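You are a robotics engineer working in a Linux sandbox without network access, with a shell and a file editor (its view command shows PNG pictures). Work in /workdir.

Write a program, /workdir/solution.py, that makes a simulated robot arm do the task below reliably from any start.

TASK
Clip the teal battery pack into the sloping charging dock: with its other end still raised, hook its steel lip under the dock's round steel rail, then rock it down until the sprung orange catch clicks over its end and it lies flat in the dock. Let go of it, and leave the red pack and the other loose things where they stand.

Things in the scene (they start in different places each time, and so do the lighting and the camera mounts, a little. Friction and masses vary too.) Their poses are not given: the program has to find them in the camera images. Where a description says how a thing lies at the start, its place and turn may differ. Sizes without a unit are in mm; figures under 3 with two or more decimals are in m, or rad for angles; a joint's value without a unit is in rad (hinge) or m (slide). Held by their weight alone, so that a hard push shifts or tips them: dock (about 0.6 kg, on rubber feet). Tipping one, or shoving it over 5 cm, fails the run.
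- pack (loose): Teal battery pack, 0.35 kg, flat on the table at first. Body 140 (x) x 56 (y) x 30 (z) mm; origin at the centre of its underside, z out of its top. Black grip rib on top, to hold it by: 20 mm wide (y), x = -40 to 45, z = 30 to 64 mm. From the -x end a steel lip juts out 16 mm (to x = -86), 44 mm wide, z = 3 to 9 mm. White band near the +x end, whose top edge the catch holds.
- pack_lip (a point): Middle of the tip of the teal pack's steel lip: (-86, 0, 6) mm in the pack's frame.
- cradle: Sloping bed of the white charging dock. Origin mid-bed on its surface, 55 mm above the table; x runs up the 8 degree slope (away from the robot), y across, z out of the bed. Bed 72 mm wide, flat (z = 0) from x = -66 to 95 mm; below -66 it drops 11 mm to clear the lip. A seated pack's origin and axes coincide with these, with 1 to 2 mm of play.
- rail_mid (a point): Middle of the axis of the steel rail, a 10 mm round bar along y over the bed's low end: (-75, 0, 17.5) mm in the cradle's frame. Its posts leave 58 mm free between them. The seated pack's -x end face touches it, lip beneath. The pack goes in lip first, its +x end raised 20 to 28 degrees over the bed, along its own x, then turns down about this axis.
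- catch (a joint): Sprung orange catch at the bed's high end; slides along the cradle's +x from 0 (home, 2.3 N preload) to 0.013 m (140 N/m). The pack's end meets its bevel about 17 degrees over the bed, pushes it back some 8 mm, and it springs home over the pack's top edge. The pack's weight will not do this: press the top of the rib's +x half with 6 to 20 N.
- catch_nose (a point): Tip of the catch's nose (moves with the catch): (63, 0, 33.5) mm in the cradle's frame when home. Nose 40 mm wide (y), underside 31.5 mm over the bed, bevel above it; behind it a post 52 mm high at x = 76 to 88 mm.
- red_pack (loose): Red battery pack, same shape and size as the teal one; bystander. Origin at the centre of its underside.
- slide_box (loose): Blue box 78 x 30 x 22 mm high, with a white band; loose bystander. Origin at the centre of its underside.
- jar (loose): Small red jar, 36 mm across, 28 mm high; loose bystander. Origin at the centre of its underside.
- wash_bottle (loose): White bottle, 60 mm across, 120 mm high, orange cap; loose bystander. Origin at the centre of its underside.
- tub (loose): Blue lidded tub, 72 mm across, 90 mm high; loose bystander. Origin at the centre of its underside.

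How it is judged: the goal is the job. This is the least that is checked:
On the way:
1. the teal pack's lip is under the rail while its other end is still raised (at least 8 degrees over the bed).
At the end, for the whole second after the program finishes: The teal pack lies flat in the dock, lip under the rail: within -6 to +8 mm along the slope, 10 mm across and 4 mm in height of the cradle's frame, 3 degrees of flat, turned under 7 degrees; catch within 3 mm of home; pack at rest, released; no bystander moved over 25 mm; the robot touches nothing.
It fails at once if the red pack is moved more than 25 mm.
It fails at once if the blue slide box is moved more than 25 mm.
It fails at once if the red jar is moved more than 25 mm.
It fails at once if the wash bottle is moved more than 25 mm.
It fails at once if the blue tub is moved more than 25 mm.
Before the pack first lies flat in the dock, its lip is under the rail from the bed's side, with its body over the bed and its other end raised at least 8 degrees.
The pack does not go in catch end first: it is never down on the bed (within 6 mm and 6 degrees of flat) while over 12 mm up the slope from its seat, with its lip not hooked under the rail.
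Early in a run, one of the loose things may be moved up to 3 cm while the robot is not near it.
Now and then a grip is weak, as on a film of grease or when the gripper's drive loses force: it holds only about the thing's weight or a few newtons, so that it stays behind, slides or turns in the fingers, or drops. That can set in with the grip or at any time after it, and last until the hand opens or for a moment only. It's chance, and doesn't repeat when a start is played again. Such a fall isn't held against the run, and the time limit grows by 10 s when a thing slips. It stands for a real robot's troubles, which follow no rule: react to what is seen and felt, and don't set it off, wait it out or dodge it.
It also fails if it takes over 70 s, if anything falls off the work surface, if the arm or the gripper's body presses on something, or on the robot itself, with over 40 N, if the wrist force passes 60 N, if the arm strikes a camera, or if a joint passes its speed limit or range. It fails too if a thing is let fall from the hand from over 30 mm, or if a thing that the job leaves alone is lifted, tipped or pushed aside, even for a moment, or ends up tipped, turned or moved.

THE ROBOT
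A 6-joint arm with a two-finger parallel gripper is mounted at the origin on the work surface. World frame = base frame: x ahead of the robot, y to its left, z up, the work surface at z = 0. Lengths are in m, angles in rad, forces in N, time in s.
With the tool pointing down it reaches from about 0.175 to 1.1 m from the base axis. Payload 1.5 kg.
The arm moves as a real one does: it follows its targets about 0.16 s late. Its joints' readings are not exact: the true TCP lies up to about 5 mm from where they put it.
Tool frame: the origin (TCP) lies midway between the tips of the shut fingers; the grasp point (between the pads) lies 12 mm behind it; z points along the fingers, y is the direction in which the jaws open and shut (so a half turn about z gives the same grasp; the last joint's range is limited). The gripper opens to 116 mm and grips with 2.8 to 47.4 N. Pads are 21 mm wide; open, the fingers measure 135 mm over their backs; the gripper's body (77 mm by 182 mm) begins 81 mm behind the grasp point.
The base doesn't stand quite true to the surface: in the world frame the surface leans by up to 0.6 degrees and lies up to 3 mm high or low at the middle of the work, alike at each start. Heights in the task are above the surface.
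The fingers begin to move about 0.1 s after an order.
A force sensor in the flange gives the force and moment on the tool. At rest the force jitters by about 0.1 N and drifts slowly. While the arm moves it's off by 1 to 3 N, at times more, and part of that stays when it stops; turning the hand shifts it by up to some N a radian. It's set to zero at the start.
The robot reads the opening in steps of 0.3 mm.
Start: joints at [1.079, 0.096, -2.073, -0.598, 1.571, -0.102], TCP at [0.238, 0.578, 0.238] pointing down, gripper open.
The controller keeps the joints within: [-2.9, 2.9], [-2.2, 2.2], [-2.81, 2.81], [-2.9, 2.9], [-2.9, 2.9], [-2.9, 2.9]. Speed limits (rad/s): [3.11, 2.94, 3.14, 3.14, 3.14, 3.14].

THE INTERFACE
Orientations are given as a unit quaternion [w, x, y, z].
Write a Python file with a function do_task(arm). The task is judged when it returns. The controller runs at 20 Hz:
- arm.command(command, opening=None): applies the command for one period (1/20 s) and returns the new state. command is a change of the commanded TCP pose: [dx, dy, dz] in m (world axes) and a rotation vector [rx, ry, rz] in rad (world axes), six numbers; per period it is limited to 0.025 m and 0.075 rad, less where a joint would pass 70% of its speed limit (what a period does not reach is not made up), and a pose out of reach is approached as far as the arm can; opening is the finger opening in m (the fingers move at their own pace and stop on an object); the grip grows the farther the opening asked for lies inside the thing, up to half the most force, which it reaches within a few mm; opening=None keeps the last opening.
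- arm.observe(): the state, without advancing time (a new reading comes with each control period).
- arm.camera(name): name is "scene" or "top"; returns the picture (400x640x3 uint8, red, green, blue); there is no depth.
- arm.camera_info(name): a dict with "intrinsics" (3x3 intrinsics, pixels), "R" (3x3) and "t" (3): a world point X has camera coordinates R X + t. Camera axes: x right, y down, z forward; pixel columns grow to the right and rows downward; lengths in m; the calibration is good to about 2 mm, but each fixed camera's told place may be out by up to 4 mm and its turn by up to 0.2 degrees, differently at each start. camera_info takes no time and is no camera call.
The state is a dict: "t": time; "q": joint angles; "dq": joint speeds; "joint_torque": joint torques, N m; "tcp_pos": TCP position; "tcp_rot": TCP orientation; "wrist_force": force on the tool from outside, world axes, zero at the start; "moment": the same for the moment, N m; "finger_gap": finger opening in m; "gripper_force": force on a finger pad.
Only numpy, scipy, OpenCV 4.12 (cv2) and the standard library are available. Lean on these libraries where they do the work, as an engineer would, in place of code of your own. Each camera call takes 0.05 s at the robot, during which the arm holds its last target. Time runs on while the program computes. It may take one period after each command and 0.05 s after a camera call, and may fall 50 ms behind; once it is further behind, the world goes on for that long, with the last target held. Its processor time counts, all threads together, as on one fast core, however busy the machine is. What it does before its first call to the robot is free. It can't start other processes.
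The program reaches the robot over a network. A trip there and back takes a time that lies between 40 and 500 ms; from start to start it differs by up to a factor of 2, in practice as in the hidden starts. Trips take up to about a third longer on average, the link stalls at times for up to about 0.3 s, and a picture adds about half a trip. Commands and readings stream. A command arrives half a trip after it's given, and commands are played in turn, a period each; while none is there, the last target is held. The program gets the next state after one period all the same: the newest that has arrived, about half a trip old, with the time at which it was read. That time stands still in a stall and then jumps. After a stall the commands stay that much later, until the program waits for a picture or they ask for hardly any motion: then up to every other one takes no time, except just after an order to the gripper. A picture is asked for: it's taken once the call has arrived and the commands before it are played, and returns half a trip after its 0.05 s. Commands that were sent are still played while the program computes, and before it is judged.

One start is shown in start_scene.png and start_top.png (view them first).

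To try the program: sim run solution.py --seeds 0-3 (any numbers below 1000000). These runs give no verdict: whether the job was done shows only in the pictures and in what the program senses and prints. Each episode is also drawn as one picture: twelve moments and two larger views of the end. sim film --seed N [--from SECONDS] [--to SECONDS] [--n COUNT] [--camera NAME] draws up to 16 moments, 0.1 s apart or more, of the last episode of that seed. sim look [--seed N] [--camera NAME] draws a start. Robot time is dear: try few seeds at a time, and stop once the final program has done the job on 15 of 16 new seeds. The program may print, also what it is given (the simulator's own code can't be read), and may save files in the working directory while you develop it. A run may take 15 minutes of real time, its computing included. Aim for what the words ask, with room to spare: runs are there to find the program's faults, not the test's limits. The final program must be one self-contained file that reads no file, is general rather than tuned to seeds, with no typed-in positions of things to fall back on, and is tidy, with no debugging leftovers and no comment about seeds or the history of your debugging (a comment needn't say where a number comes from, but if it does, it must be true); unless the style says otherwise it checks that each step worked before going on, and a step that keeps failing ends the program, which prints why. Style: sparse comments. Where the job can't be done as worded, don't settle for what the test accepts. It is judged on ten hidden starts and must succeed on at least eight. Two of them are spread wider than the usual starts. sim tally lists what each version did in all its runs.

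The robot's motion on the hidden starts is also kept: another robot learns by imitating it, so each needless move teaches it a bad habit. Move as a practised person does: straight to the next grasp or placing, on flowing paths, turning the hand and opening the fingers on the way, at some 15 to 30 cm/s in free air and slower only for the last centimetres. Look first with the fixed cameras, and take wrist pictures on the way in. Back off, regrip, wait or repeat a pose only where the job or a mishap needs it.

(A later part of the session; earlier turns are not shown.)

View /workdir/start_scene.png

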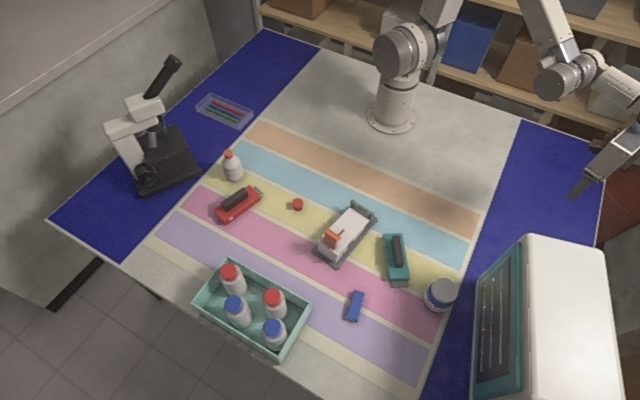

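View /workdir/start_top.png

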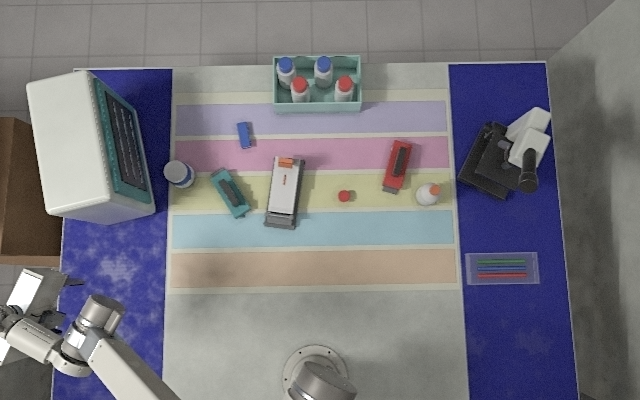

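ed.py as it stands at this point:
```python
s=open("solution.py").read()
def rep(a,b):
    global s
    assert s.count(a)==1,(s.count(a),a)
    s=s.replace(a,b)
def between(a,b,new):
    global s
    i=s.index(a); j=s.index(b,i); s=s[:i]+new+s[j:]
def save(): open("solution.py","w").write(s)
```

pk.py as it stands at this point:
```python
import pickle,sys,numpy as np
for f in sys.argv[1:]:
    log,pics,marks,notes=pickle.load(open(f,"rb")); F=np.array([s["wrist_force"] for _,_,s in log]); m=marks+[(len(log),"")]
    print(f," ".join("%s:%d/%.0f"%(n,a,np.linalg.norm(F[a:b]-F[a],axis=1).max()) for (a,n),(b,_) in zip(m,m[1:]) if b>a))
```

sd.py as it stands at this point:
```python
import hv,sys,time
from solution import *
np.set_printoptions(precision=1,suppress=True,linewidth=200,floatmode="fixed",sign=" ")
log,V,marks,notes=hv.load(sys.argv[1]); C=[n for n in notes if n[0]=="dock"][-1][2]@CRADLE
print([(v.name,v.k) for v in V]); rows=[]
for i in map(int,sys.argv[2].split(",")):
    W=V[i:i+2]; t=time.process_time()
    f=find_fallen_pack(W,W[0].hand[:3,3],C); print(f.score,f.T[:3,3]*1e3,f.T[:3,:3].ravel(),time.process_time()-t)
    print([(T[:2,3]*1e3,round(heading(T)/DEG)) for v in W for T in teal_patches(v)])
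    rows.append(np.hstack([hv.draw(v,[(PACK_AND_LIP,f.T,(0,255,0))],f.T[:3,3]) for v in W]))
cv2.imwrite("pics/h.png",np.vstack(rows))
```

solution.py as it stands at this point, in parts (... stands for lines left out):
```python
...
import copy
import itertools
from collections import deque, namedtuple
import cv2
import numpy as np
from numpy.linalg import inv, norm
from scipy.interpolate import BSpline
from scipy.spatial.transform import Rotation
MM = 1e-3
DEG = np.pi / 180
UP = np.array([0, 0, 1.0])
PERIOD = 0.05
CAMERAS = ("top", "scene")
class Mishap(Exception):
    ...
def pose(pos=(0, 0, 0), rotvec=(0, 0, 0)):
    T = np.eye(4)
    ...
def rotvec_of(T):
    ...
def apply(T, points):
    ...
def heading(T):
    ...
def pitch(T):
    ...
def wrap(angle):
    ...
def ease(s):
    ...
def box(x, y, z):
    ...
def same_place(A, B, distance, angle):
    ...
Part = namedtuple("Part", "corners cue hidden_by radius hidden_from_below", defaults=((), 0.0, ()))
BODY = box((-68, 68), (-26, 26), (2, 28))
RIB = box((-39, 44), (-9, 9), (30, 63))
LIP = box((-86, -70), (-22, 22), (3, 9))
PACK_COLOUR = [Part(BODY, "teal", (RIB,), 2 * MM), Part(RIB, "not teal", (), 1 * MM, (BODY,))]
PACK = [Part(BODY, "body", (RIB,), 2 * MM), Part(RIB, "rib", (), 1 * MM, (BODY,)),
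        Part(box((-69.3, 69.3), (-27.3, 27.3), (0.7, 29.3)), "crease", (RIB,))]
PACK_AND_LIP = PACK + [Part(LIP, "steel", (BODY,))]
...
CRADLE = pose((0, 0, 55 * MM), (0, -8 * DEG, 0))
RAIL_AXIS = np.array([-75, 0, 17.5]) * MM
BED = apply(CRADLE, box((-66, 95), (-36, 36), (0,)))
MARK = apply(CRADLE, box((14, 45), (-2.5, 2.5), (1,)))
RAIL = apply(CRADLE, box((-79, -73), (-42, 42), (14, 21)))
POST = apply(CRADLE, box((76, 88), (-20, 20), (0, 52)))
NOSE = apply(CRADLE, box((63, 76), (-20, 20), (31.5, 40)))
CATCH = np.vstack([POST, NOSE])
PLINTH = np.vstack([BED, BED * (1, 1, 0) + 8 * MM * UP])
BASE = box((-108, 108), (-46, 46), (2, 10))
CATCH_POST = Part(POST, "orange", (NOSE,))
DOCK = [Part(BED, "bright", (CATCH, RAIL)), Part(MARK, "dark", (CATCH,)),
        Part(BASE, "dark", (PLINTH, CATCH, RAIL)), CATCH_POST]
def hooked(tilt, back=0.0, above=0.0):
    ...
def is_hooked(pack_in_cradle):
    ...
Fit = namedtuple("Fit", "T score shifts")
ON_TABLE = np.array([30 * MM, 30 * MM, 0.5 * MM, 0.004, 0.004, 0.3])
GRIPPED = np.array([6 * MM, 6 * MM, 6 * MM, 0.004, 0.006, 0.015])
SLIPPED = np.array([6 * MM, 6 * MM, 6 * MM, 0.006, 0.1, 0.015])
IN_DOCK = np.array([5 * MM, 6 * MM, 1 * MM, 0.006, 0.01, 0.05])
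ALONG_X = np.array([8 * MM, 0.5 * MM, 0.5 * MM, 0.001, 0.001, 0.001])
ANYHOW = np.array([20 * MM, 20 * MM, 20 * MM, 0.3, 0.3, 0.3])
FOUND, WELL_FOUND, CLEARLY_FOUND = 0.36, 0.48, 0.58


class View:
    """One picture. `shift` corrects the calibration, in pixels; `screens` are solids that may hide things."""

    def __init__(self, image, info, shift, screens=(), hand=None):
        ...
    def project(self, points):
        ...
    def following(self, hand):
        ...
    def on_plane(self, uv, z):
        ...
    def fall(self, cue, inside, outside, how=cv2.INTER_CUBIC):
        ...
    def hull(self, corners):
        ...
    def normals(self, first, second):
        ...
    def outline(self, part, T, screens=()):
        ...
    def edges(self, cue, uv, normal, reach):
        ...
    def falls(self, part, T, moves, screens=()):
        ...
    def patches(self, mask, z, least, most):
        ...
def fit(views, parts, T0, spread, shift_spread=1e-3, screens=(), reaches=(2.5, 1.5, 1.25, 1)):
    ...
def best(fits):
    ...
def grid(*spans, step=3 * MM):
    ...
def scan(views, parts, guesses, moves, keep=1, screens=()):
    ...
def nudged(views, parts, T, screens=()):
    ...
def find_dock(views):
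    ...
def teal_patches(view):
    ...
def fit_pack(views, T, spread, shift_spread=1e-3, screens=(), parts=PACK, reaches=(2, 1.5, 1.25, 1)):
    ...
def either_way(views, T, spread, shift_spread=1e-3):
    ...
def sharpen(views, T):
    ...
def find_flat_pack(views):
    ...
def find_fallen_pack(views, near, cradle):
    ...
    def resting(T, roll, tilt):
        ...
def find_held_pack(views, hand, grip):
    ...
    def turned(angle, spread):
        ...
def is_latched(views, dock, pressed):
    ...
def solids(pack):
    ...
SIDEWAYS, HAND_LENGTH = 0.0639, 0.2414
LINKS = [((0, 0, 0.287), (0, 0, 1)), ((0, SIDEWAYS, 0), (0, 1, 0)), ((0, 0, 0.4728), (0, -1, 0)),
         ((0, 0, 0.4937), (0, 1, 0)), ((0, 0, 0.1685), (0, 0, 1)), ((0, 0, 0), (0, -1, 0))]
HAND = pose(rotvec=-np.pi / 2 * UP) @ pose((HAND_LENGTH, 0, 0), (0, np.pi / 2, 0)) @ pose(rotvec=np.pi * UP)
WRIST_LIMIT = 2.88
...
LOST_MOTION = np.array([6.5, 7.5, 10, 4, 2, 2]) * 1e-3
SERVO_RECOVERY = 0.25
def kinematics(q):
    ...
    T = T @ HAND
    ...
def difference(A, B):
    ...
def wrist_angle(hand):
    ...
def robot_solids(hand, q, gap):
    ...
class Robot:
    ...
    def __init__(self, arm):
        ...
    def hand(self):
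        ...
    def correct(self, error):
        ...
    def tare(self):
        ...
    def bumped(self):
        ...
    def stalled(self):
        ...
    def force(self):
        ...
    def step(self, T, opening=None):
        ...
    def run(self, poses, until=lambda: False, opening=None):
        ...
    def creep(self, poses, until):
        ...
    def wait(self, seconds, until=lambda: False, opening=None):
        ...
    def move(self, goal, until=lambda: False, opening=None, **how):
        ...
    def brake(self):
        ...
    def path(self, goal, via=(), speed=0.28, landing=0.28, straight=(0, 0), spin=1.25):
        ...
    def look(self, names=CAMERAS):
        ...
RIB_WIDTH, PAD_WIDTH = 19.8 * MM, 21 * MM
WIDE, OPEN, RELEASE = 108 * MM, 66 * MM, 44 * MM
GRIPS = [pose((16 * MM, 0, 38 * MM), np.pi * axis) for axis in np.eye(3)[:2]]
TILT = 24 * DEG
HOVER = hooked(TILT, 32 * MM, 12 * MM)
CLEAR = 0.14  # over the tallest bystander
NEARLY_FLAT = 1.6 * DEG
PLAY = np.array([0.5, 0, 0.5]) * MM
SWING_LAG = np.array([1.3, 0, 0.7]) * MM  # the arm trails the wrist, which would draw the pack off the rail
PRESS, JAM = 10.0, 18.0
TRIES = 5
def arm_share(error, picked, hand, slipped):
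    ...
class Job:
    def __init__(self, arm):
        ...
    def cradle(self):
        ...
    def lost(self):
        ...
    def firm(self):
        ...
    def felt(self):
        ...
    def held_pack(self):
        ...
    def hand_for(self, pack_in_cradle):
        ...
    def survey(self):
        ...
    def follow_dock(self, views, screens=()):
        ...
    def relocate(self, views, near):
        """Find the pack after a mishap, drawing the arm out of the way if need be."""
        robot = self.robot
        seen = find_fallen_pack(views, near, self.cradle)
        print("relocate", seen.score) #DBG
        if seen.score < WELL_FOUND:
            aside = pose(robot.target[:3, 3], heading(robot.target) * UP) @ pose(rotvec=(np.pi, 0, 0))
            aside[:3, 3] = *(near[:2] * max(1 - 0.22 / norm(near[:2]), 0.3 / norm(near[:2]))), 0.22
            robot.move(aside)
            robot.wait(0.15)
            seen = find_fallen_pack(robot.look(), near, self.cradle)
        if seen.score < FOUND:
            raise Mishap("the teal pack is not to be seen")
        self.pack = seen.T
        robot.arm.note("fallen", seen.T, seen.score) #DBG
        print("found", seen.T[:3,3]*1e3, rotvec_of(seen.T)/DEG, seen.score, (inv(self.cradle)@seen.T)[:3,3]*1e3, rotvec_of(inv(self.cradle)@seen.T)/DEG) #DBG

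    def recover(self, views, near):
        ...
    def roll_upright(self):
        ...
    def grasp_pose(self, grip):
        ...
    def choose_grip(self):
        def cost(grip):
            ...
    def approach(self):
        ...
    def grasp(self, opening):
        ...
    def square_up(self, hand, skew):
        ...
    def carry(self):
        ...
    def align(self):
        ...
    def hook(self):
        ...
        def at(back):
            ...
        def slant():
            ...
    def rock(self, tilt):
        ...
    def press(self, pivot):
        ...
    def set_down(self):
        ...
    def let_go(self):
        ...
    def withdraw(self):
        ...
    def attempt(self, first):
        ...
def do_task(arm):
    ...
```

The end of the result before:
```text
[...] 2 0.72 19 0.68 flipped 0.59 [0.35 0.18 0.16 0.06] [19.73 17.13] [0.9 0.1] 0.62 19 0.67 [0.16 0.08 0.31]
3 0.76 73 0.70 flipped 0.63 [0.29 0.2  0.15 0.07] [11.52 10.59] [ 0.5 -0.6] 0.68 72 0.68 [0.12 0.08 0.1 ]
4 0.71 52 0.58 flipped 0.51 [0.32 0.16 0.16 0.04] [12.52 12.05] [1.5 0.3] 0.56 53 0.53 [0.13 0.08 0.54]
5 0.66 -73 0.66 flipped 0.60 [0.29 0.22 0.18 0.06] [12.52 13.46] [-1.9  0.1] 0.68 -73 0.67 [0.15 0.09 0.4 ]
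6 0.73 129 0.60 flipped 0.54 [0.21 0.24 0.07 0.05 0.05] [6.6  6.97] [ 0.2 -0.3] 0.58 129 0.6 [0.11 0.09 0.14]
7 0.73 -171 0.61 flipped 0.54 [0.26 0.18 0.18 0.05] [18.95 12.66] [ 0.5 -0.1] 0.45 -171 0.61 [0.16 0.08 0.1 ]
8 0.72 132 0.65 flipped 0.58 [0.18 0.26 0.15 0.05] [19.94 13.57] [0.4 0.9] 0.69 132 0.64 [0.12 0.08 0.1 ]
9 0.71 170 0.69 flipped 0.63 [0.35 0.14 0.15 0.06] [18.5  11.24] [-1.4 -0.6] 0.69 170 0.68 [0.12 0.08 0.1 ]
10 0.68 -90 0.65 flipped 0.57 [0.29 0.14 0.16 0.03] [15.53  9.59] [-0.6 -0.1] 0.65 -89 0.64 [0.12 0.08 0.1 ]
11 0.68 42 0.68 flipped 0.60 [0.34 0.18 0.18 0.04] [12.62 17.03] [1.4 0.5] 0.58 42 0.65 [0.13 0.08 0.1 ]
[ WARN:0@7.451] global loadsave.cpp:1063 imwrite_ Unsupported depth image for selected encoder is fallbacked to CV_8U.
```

```bash
cd /workdir && cat > e7.py <<'E'
from ed import *
rep("if seen.score < WELL_FOUND","if seen.score < CLEARLY_FOUND")
rep("FOUND, WELL_FOUND, CLEARLY_FOUND = 0.36, 0.48, 0.58","FOUND, CLEARLY_FOUND = 0.36, 0.58")
save()
E
python e7.py; cat > wraps.py <<'E'

_carry = Job.carry
def carry(self):
    Job.carry = _carry
    r = self.robot
    P = pose((0.36, self.pack[1,3]*0.5, 0.055), 0*UP if self.pack[0,0] > 0 else np.pi*UP) @ pose(rotvec=(ROLL*DEG,0,0))
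    g = P @ self.grip
    r.move(g, via=[r.target[:3,3]+0.17*UP, g[:3,3]+0.15*UP], straight=(0.1,0.03))
    r.wait(0.5); r.wait(0.8, opening=0.09)
    raise Mishap("test drop")
Job.carry = carry
E
t(){ (cat solution.py wrap.py wraps.py; echo "ROLL=$2") > f$1.py; sim run f$1.py --seeds $1 | grep -v drawn > o$1; }; t 11 68 & t 2 -72 & wait; cat o11 o2; ls -t pics | head -2
```

```text
seed 11: ran (28.82 s, 1.07 s of it while the program computed)
  peaks (forces smoothed over 0.04 s; joint_speed as a share of its limit): {'wrist_N': 28.92, 'joint_speed': 0.43}
  printed:
    pack [ -8.09 -20.02   0.  ] 0.6 0.57
    pack [-0.49  0.31 -0.01] -0.3 0.58
    dock [-0.01 -0.04  0.03] 0.1 0.62
    skew 0.0 q6 -1.32
    Attempt 1: test drop.
    dock [ 0.15 -0.49 -0.1 ] 0.1 0.65
    final [-0.09 -1.07  0.3 ] [ 0.    0.05 -0.5 ] 0.00 [0.01 0.02] catch 1.3 0.30
    relocate 0.5868699883367292
    found [ 362.29 -181.36   -0.15] [ 0.    0.01 -8.06] 0.5868699883367292 [  24.31 -503.09  -58.93] [0.34 7.97 5.2 ]
    skew 0.0 q6 -0.46
      held scores 0.61 0.60 [ 0.02 -0.2   0.07]
    dock [ 0.   -0.53 -0.03] 0.3 0.60
    held [-3.62  2.73 -5.02] [ 0.01 -0.01  0.1 ] 0.61 lag [0.12 0.19 1.12] q6 0.81 0.81
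    offset [ 2.53  1.28 -4.47]
    touch -2.9 0.5 [ 1.43 -0.02  0.49] 19
      again [ 5.63 -0.98  1.54] 15
    pressed 44 [ 4.88 -4.61 18.2 ] [3.08 1.53 0.95] -0.1
    dock [ 1.67  1.28 -0.  ] -0.4 0.56
    final [-1.02  0.05  0.19] [ 0.03  0.02 -0.37] 0.53 [0.36 0.33] catch 1.6 0.27
    The pack is latched in the dock.
    logs/15477_10361.pkl
1 run
seed 2: ran (30.84 s, 1.32 s of it while the program computed)
  peaks (forces smoothed over 0.04 s; joint_speed as a share of its limit): {'wrist_N': 49.37, 'joint_speed': 0.55}
  printed:
    pack [ 1.01 -0.37 -0.  ] 0.6 0.60
    dock [ 3.85 28.25 -0.01] -0.6 0.65
    skew 0.0 q6 -0.40
    Attempt 1: test drop.
    dock [-0.33  0.15  0.02] 0.1 0.63
    final [3.26 1.91 0.08] [ 0.   -0.05  0.49] 0.00 [0. 0.] catch 0.3 0.41
    relocate 0.6131614715262536
    found [372.66  35.99  -0.04] [ 0.01 -0.01 19.73] 0.6131614715262536 [-218.84 -241.9   -24.67] [ 2.2   7.82 31.92]
    skew 0.0 q6 -0.40
    Attempt 2: the pack slipped out of the fingers.
    dock [-0.57  0.19 -0.03] 0.3 0.63
    final [3.25 1.89 0.06] [ 0.   -0.05  0.5 ] 0.00 [0. 0.] catch -0.0 0.39
    relocate 0.5823871345196469
    found [370.59  41.36  -0.05] [ 0.01  0.01 19.67] 0.5823871345196469 [-221.97 -237.09  -24.24] [ 2.2   7.83 31.87]
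    skew 0.0 q6 -0.39
      held scores 0.75 0.75 [0.02 0.29 0.16]
    dock [-0.49  1.11  0.  ] 0.0 0.59
    held [-3.06  7.29 -6.17] [0.01 0.04 0.19] 0.75 lag [0.04 0.3  1.19] q6 0.48 0.48
    offset [ 3.91  5.78 -3.41]
    touch -1.1 0.4 [ 0.42 -0.12  0.52] 51
      again [ 3.31 -0.81  1.59] 26
    pressed 48 [ 3.82 -0.86 14.02] [ 2.15  0.1  -0.29] -0.2
    dock [0.83 3.05 0.01] -0.3 0.59
    final [-0.8  -2.76  0.03] [ 0.06 -0.01 -0.67] 0.56 [0.48 0.44] catch 0.0 0.30
    The pack is latched in the dock.
    logs/15481_10358.pkl
1 run
film_54_2.png
film_55_11.png
```

```bash
cd /workdir && python pk.py logs/15481_10358.pkl logs/15477_10361.pkl; python - <<'E'
import pickle,numpy as np
np.set_printoptions(precision=1,suppress=True,linewidth=200,floatmode="fixed",sign=" ")
log,pics,marks,notes=pickle.load(open("logs/15481_10358.pkl","rb")); m=dict(marks)
a=[i for i,n in marks if n=="close"][1]
for i in list(range(a-8,a+45,2)):
    s=log[i][2]; print(i,m.get(i,m.get(i-1,"")),"%.2f"%s["t"],s["tcp_pos"]*1e3,s["wrist_force"],"%.1f %.1f"%(s["finger_gap"]*1e3,s["gripper_force"]))
F=[np.linalg.norm(s["wrist_force"]) for _,_,s in log]; print([(i,round(f)) for i,f in enumerate(F) if f>20])
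E
```

```text
logs/15481_10358.pkl approach:0/2 grasp:53/2 close:73/50 release:154/50 grasp:177/3 close:214/11 carry:220/10 release:235/2 grasp:260/2 close:284/3 carry:292/9 align:337/1 hook:341/4 rock:391/8 press:427/12 release:475/13
logs/15477_10361.pkl approach:0/2 grasp:70/2 close:91/11 release:175/2 grasp:197/6 close:232/11 carry:240/16 align:296/1 hook:300/6 rock:361/9 press:397/9 release:441/20
206  12.50 [ 382.7   48.9  110.2] [ 0.4 -2.4  1.1] 43.9 0.0
208  12.57 [ 385.1   44.8  101.5] [-0.3 -1.4  0.3] 43.9 0.0
210  12.70 [ 388.6   42.6   79.9] [-0.3 -2.2  1.0] 43.9 0.0
212  12.77 [ 388.3   43.0   68.1] [-0.1 -0.8  0.3] 43.9 0.0
214 close 12.88 [ 386.8   43.8   52.5] [-0.3 -0.0 -0.3] 43.9 0.0
216  13.00 [ 386.5   44.2   43.9] [-0.5 -1.1 -0.3] 37.7 0.0
218  13.10 [ 387.1   43.8   41.0] [-0.5 -2.5  1.2] 25.6 0.4
220 carry 13.19 [ 388.0   43.2   40.5] [-2.8 -0.5  6.3] 20.1 23.4
222  13.29 [ 388.3   42.9   40.5] [-2.6  1.0  8.2] 20.1 23.4
224  13.40 [ 388.3   42.9   40.4] [-0.9 -0.6  2.4] 19.8 23.7
226  13.49 [ 388.1   42.6   40.5] [-0.1 -0.6 -1.5] 19.8 23.7
228  13.60 [ 384.4   42.6   45.7] [-0.6 -1.2 -3.7] 19.8 23.7
230  13.68 [ 382.4   42.7   59.4] [-0.5 -1.1 -3.2] 19.5 23.6
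232  13.80 [ 384.4   42.8   88.0] [-1.2 -1.7 -0.6] 2.2 0.0
234  13.88 [ 390.1   44.4  111.3] [-1.1 -0.7 -0.2] 0.6 0.0
236 release 14.00 [ 401.2   50.1  142.1] [-1.6 -2.0  0.2] 0.3 0.0
238  14.10 [ 410.6   56.1  162.0] [ 0.1 -1.1  0.6] 0.3 0.0
240  14.20 [ 415.8   60.1  172.6] [-1.0 -0.9  0.4] 1.9 0.0
242  14.28 [ 417.2   61.9  176.4] [-1.1 -0.8 -0.5] 10.5 0.0
244  14.40 [ 417.9   63.1  179.0] [-0.6 -1.2 -0.1] 25.3 0.0
246  14.50 [ 418.4   63.6  180.2] [-0.8 -1.5 -0.5] 38.3 0.0
248  14.60 [ 418.9   63.9  181.0] [-0.6 -0.5 -0.1] 43.3 0.0
250  14.68 [ 419.1   64.0  181.6] [-0.4 -1.0 -0.6] 43.9 0.0
252  14.80 [ 418.2   64.1  184.3] [-1.3 -1.1 -1.4] 43.9 0.0
254  14.89 [ 416.4   64.1  192.4] [-0.2 -0.4 -1.2] 43.9 0.0
256  15.00 [ 411.6   64.1  208.8] [-0.7 -0.8 -0.2] 43.9 0.0
258  15.10 [ 403.1   63.7  224.9] [-1.9  0.1 -0.2] 43.9 0.0
[(152, 50), (153, 50), (154, 50), (155, 50), (156, 50), (157, 50), (158, 49), (159, 50), (160, 50), (161, 44), (162, 24), (479, 21)]
```

```bash
cd /workdir && cat > wraps.py <<'E'

_grasp = Job.grasp
def grasp(self, opening):
    Job.grasp = _grasp
    r = self.robot
    rib = apply(self.pack,(0.0025,0,0.05))
    h = min((pose(rib, -np.sign(ROLL)*35*DEG*self.pack[:3,0]) @ pose(rotvec=(heading(self.pack)+t)*UP) @ pose(rotvec=(np.pi,0,0)) for t in (np.pi/2,-np.pi/2)), key=lambda T: abs(wrist_angle(T)))
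    r.move(h, opening=WIDE, via=[apply(h,-0.12*UP), apply(h,-0.04*UP)], landing=0.04, straight=(0,0.06)); r.wait(0.3); r.wait(0.9, opening=0.07)
    P = pose((0.38, self.pack[1,3]*0.5, 0.033), heading(self.pack)*UP) @ pose(rotvec=(ROLL*DEG,0,0))
    g = P @ inv(self.pack) @ h
    r.move(g, via=[r.target[:3,3]+0.15*UP, g[:3,3]+0.15*UP], straight=(0.08,0.03), landing=0.04)
    r.wait(0.4); r.wait(0.7, opening=WIDE); self.withdraw()
    raise Mishap("test: laid on its side")
Job.grasp = grasp
E
t(){ (cat solution.py wrap.py wraps.py; echo "ROLL=$2") > f$1.py; sim run f$1.py --seeds $1 | grep -v drawn > o$1; }; t 11 85 & t 2 -108 & wait; cat o11 o2; ls -t pics | head -2; python pk.py $(ls -t logs/*|head -2)
```

```text
seed 11: ran (54.92 s, 5.81 s of it while the program computed)
  peaks (forces smoothed over 0.04 s; joint_speed as a share of its limit): {'wrist_N': 4.59, 'joint_speed': 0.62}
  printed:
    pack [ -8.14 -19.81  -0.  ] 0.6 0.57
    pack [-0.36 -0.03 -0.01] -0.2 0.55
    dock [-0.09 -0.09  0.02] 0.2 0.62
    Attempt 1: test: laid on its side.
    dock [ 0.13 -0.57 -0.08] 0.1 0.65
    final [-0.19 -1.04  0.26] [ 0.    0.05 -0.46] 0.00 [0.01 0.02] catch 1.4 0.30
    relocate 0.7752573577246914
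    found [ 374.52 -153.72   23.24] [83.48 33.62 33.57] 0.7752573577246914 [  33.05 -473.37  -36.56] [83.8  49.8  38.63]
    relocate 0.5224819747284201
    found [ 359.88 -129.95    0.01] [-0.    0.01 44.24] 0.5730286660309573 [  10.31 -453.61  -56.84] [ 3.98  7.3  57.42]
    skew 0.0 q6 -1.25
    Attempt 2: no firm grip on the rib.
    dock [ 0.1  -0.43 -0.01] 0.1 0.64
    final [-0.39 -1.18  0.31] [ 0.01  0.06 -0.49] 0.00 [0.01 0.02] catch 0.8 0.32
    relocate 0.5722740609126655
    found [ 359.51 -130.55   -0.  ] [ 0.01 -0.   44.17] 0.5762758139510817 [  10.09 -454.27  -56.82] [ 3.98  7.29 57.34]
    skew 0.0 q6 -1.25
    Attempt 3: no firm grip on the rib.
    dock [ 0.07 -0.42 -0.02] 0.1 0.65
    final [-0.34 -1.17  0.28] [ 0.    0.05 -0.78] 0.00 [0.01 0.02] catch 0.4 0.32
    relocate 0.5644640044190129
    found [ 359.49 -130.46   -0.  ] [ 0.   -0.   44.06] 0.5744926692691049 [  10.05 -454.19  -56.81] [ 3.97  7.3  57.23]
    skew 0.0 q6 -1.24
    Attempt 4: no firm grip on the rib.
    dock [ 0.06 -0.43 -0.03] 0.1 0.64
    final [-0.35 -1.1   0.28] [ 0.01  0.05 -0.37] 0.00 [0.01 0.02] catch 1.4 0.31
    relocate 0.5671871394900587
    found [ 359.44 -130.62   -0.  ] [ 0.01 -0.01 44.24] 0.5949692229069439 [  10.04 -454.36  -56.81] [ 3.98  7.29 57.41]
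    skew 0.0 q6 -1.25
    Attempt 5: no firm grip on the rib.
    dock [ 0.03 -0.4  -0.06] 0.1 0.63
    final [-0.26 -1.15  0.3 ] [ 0.    0.05 -0.51] 0.00 [0.01 0.02] catch 0.6 0.32
    relocate 0.5638093450733923
    found [ 359.67 -130.4    -0.  ] [ 0.01 -0.   44.03] 0.5821069965414601 [  10.21 -454.1   -56.83] [ 3.97  7.3  57.21]
    Stopped: the pack is still not latched after 5 attempts.
    logs/15538_12791.pkl
1 run
seed 2: ran (35.98 s, 1.7 s of it while the program computed)
  peaks (forces smoothed over 0.04 s; joint_speed as a share of its limit): {'wrist_N': 23.77, 'joint_speed': 0.47}
  printed:
    pack [ 0.78 -0.39 -0.  ] 0.3 0.60
    dock [ 3.88 28.19 -0.01] -0.2 0.66
    Attempt 1: test: laid on its side.
    dock [-0.35  0.35  0.02] -0.1 0.64
    final [3.22 1.95 0.07] [ 0.   -0.04  0.19] 0.00 [0. 0.] catch 0.1 0.37
    relocate 0.7529785493355602
    found [388.57   3.24  22.22] [-88.08 -15.85  14.68] 0.7529785493355602 [-195.24 -269.22   -5.49] [-84.25 -18.71  29.87]
    relocate 0.6198371688831564
    found [401.12 -16.17  -0.07] [-0.01  0.01 17.3 ] 0.6198371688831564 [-182.23 -285.65  -29.83] [ 1.99  7.86 29.12]
    skew 0.0 q6 -0.48
      held scores 0.72 0.71 [-0.   -0.02  0.05]
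    dock [-0.47  1.33 -0.05] -0.2 0.60
    held [-1.59  7.44 -3.88] [-0. -0. -0.] 0.72 lag [0.07 0.38 0.92] q6 0.47 0.47
    offset [ 3.15  6.44 -1.42]
    touch 0.3 0.5 [ 1.16 -0.82  0.01] 0
    pressed 22 [ 2.18 -0.99 13.63] [ 2.43 -0.41  0.03] 0.9
    dock [0.91 1.72 0.04] 0.2 0.58
    final [-1.23 -1.97  0.05] [ 0.05  0.05 -0.69] 0.53 [0.46 0.4 ] catch 0.4 0.33
    The pack is latched in the dock.
    logs/15526_12792.pkl
1 run
film_56_11.png
film_57_2.png
logs/15538_12791.pkl approach:0/6 release:231/2 tip:248/7 grasp:371/4 close:413/2 release:443/2 grasp:489/2 close:514/1 release:544/3 grasp:591/2 close:616/2 release:646/2 grasp:693/3 close:718/1 release:748/2
logs/15526_12792.pkl approach:0/25 release:223/2 tip:247/4 grasp:365/2 close:406/4 carry:413/7 align:458/1 hook:462/2 rock:505/10 press:541/13 release:563/15
```

```bash
cd /workdir && python - <<'E'
import pickle,numpy as np
np.set_printoptions(precision=1,suppress=True,linewidth=200,floatmode="fixed",sign=" ")
log,pics,marks,notes=pickle.load(open("logs/15538_12791.pkl","rb")); m=dict(marks)
for i in list(range(395,450,3))+list(range(510,545,4)):
    s=log[i][2]; print(i,m.get(i,m.get(i-1,"")),"%.2f"%s["t"],s["tcp_pos"]*1e3,s["wrist_force"],"%.1f %.1f"%(s["finger_gap"]*1e3,s["gripper_force"]),s["q"],log[i][1])
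E
python sd.py logs/15538_12791.pkl 4,8 | grep -v array
```

View /workdir/pics/film_56_11.png

```text
395  24.91 [ 407.2 -133.8  160.3] [-1.2 -0.3  0.7] 43.9 0.0 [-0.5 -0.2 -2.5 -0.8  1.5 -0.5] 0.044
398  25.06 [ 415.3 -134.3  150.3] [-1.0  1.1  0.4] 43.9 0.0 [-0.4 -0.1 -2.5 -0.8  1.5 -0.7] 0.044
401  25.20 [ 422.9 -134.9  139.9] [-0.9  0.1  0.6] 43.9 0.0 [-0.4 -0.1 -2.5 -0.9  1.5 -0.8] 0.044
404  25.37 [ 431.8 -135.8  124.8] [-2.0  0.2  0.3] 43.9 0.0 [-0.4 -0.0 -2.5 -0.9  1.5 -1.0] 0.044
407  25.51 [ 439.1 -137.4  105.4] [-1.6 -1.4  1.1] 43.9 0.0 [-0.4  0.0 -2.5 -1.0  1.5 -1.1] 0.044
410  25.67 [ 443.6 -139.2   76.1] [-1.0  0.7  0.2] 43.9 0.0 [-0.4  0.1 -2.5 -1.1  1.5 -1.2] 0.0
413 close 25.80 [ 443.0 -138.8   56.7] [ 0.2 -0.0  0.5] 43.9 0.0 [-0.4  0.2 -2.5 -1.2  1.5 -1.2] None
416  25.96 [ 442.3 -138.1   45.0] [-0.9  0.2  0.4] 34.9 0.0 [-0.4  0.2 -2.5 -1.2  1.5 -1.2] None
419  26.12 [ 440.4 -135.6   41.3] [-1.1  0.1  0.8] 14.8 0.0 [-0.4  0.3 -2.5 -1.2  1.5 -1.2] None
422  26.27 [ 439.9 -134.4   40.9] [-1.0 -0.6  0.5] 0.9 0.0 [-0.4  0.3 -2.5 -1.2  1.5 -1.2] None
425  26.42 [ 439.5 -133.9   40.3] [-0.7 -0.4  0.5] 0.3 0.0 [-0.4  0.3 -2.5 -1.2  1.5 -1.2] None
428  26.55 [ 439.1 -133.7   39.9] [-0.9 -0.2 -0.1] 0.3 0.0 [-0.4  0.3 -2.5 -1.2  1.5 -1.2] None
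431  26.71 [ 438.9 -133.7   39.6] [-0.6 -0.2  0.1] 0.3 0.0 [-0.4  0.3 -2.5 -1.2  1.5 -1.2] None
434  26.84 [ 438.9 -133.6   39.6] [-0.4 -0.4  0.2] 0.3 0.0 [-0.4  0.3 -2.5 -1.2  1.5 -1.2] None
437  27.01 [ 438.9 -133.6   39.6] [-0.5 -0.2  0.2] 0.3 0.0 [-0.4  0.3 -2.5 -1.2  1.5 -1.2] None
440  27.15 [ 438.8 -133.6   39.5] [-0.6 -0.6 -0.1] 0.3 0.0 [-0.4  0.3 -2.5 -1.2  1.5 -1.2] None
443 release 27.32 [ 438.8 -133.6   39.5] [-0.4 -0.2  0.4] 0.3 0.0 [-0.4  0.3 -2.5 -1.2  1.5 -1.2] 0.044
446  27.46 [ 438.8 -133.6   39.5] [-0.5 -0.2  0.5] 0.3 0.0 [-0.4  0.3 -2.5 -1.2  1.5 -1.2] 0.044
449  27.62 [ 438.8 -133.6   39.5] [-0.3 -0.7  0.3] 4.9 0.0 [-0.4  0.3 -2.5 -1.2  1.5 -1.2] 0.044
510  33.14 [ 433.9 -135.8   80.5] [-0.8 -0.4  0.0] 43.9 0.0 [-0.4  0.1 -2.5 -1.1  1.5 -1.2] 0.0
514 close 33.33 [ 436.0 -136.8   53.6] [-0.8 -0.2  0.5] 43.9 0.0 [-0.4  0.2 -2.5 -1.2  1.5 -1.2] None
518  33.54 [ 437.1 -136.2   41.3] [-0.5  0.4 -0.1] 27.8 0.0 [-0.4  0.2 -2.5 -1.2  1.5 -1.2] None
522  33.74 [ 438.4 -134.9   40.5] [-1.1 -0.1  0.6] 3.1 0.0 [-0.4  0.3 -2.5 -1.2  1.5 -1.2] None
526  33.94 [ 438.6 -134.3   40.0] [-0.7 -0.3  0.8] 0.3 0.0 [-0.4  0.3 -2.5 -1.2  1.5 -1.2] None
530  34.11 [ 438.4 -134.2   39.7] [-0.8 -0.6  1.0] 0.3 0.0 [-0.4  0.3 -2.5 -1.2  1.5 -1.2] None
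534  34.33 [ 438.4 -134.2   39.5] [-0.7 -0.4  1.3] 0.3 0.0 [-0.4  0.3 -2.5 -1.2  1.5 -1.2] None
538  34.54 [ 438.4 -134.2   39.5] [-0.7 -0.5  1.1] 0.3 0.0 [-0.4  0.3 -2.5 -1.2  1.5 -1.2] None
542  34.74 [ 438.4 -134.2   39.5] [-0.9 -0.1  0.9] 0.3 0.0 [-0.4  0.3 -2.5 -1.2  1.5 -1.2] None
[('top', 0), ('scene', 0), ('scene', 70), ('scene', 70), ('top', 248), ('scene', 248), ('top', 354), ('scene', 354), ('top', 371), ('scene', 371), ('top', 476), ('scene', 476), ('top', 489), ('scene', 489), ('top', 578), ('scene', 578), ('top', 591), ('scene', 591), ('top', 680), ('scene', 680), ('top', 693), ('scene', 693), ('top', 781), ('scene', 781), ('top', 794), ('scene', 794)]
0.7752573577246914 [ 374.5 -153.7   23.2] [ 0.7 -0.0  0.7  0.7  0.0 -0.7 -0.0  1.0  0.0] 0.61207759
0.5730286660309573 [ 359.9 -130.0    0.0] [ 0.7 -0.7  0.0  0.7  0.7  0.0 -0.0  0.0  1.0] 0.3754817989999999
```

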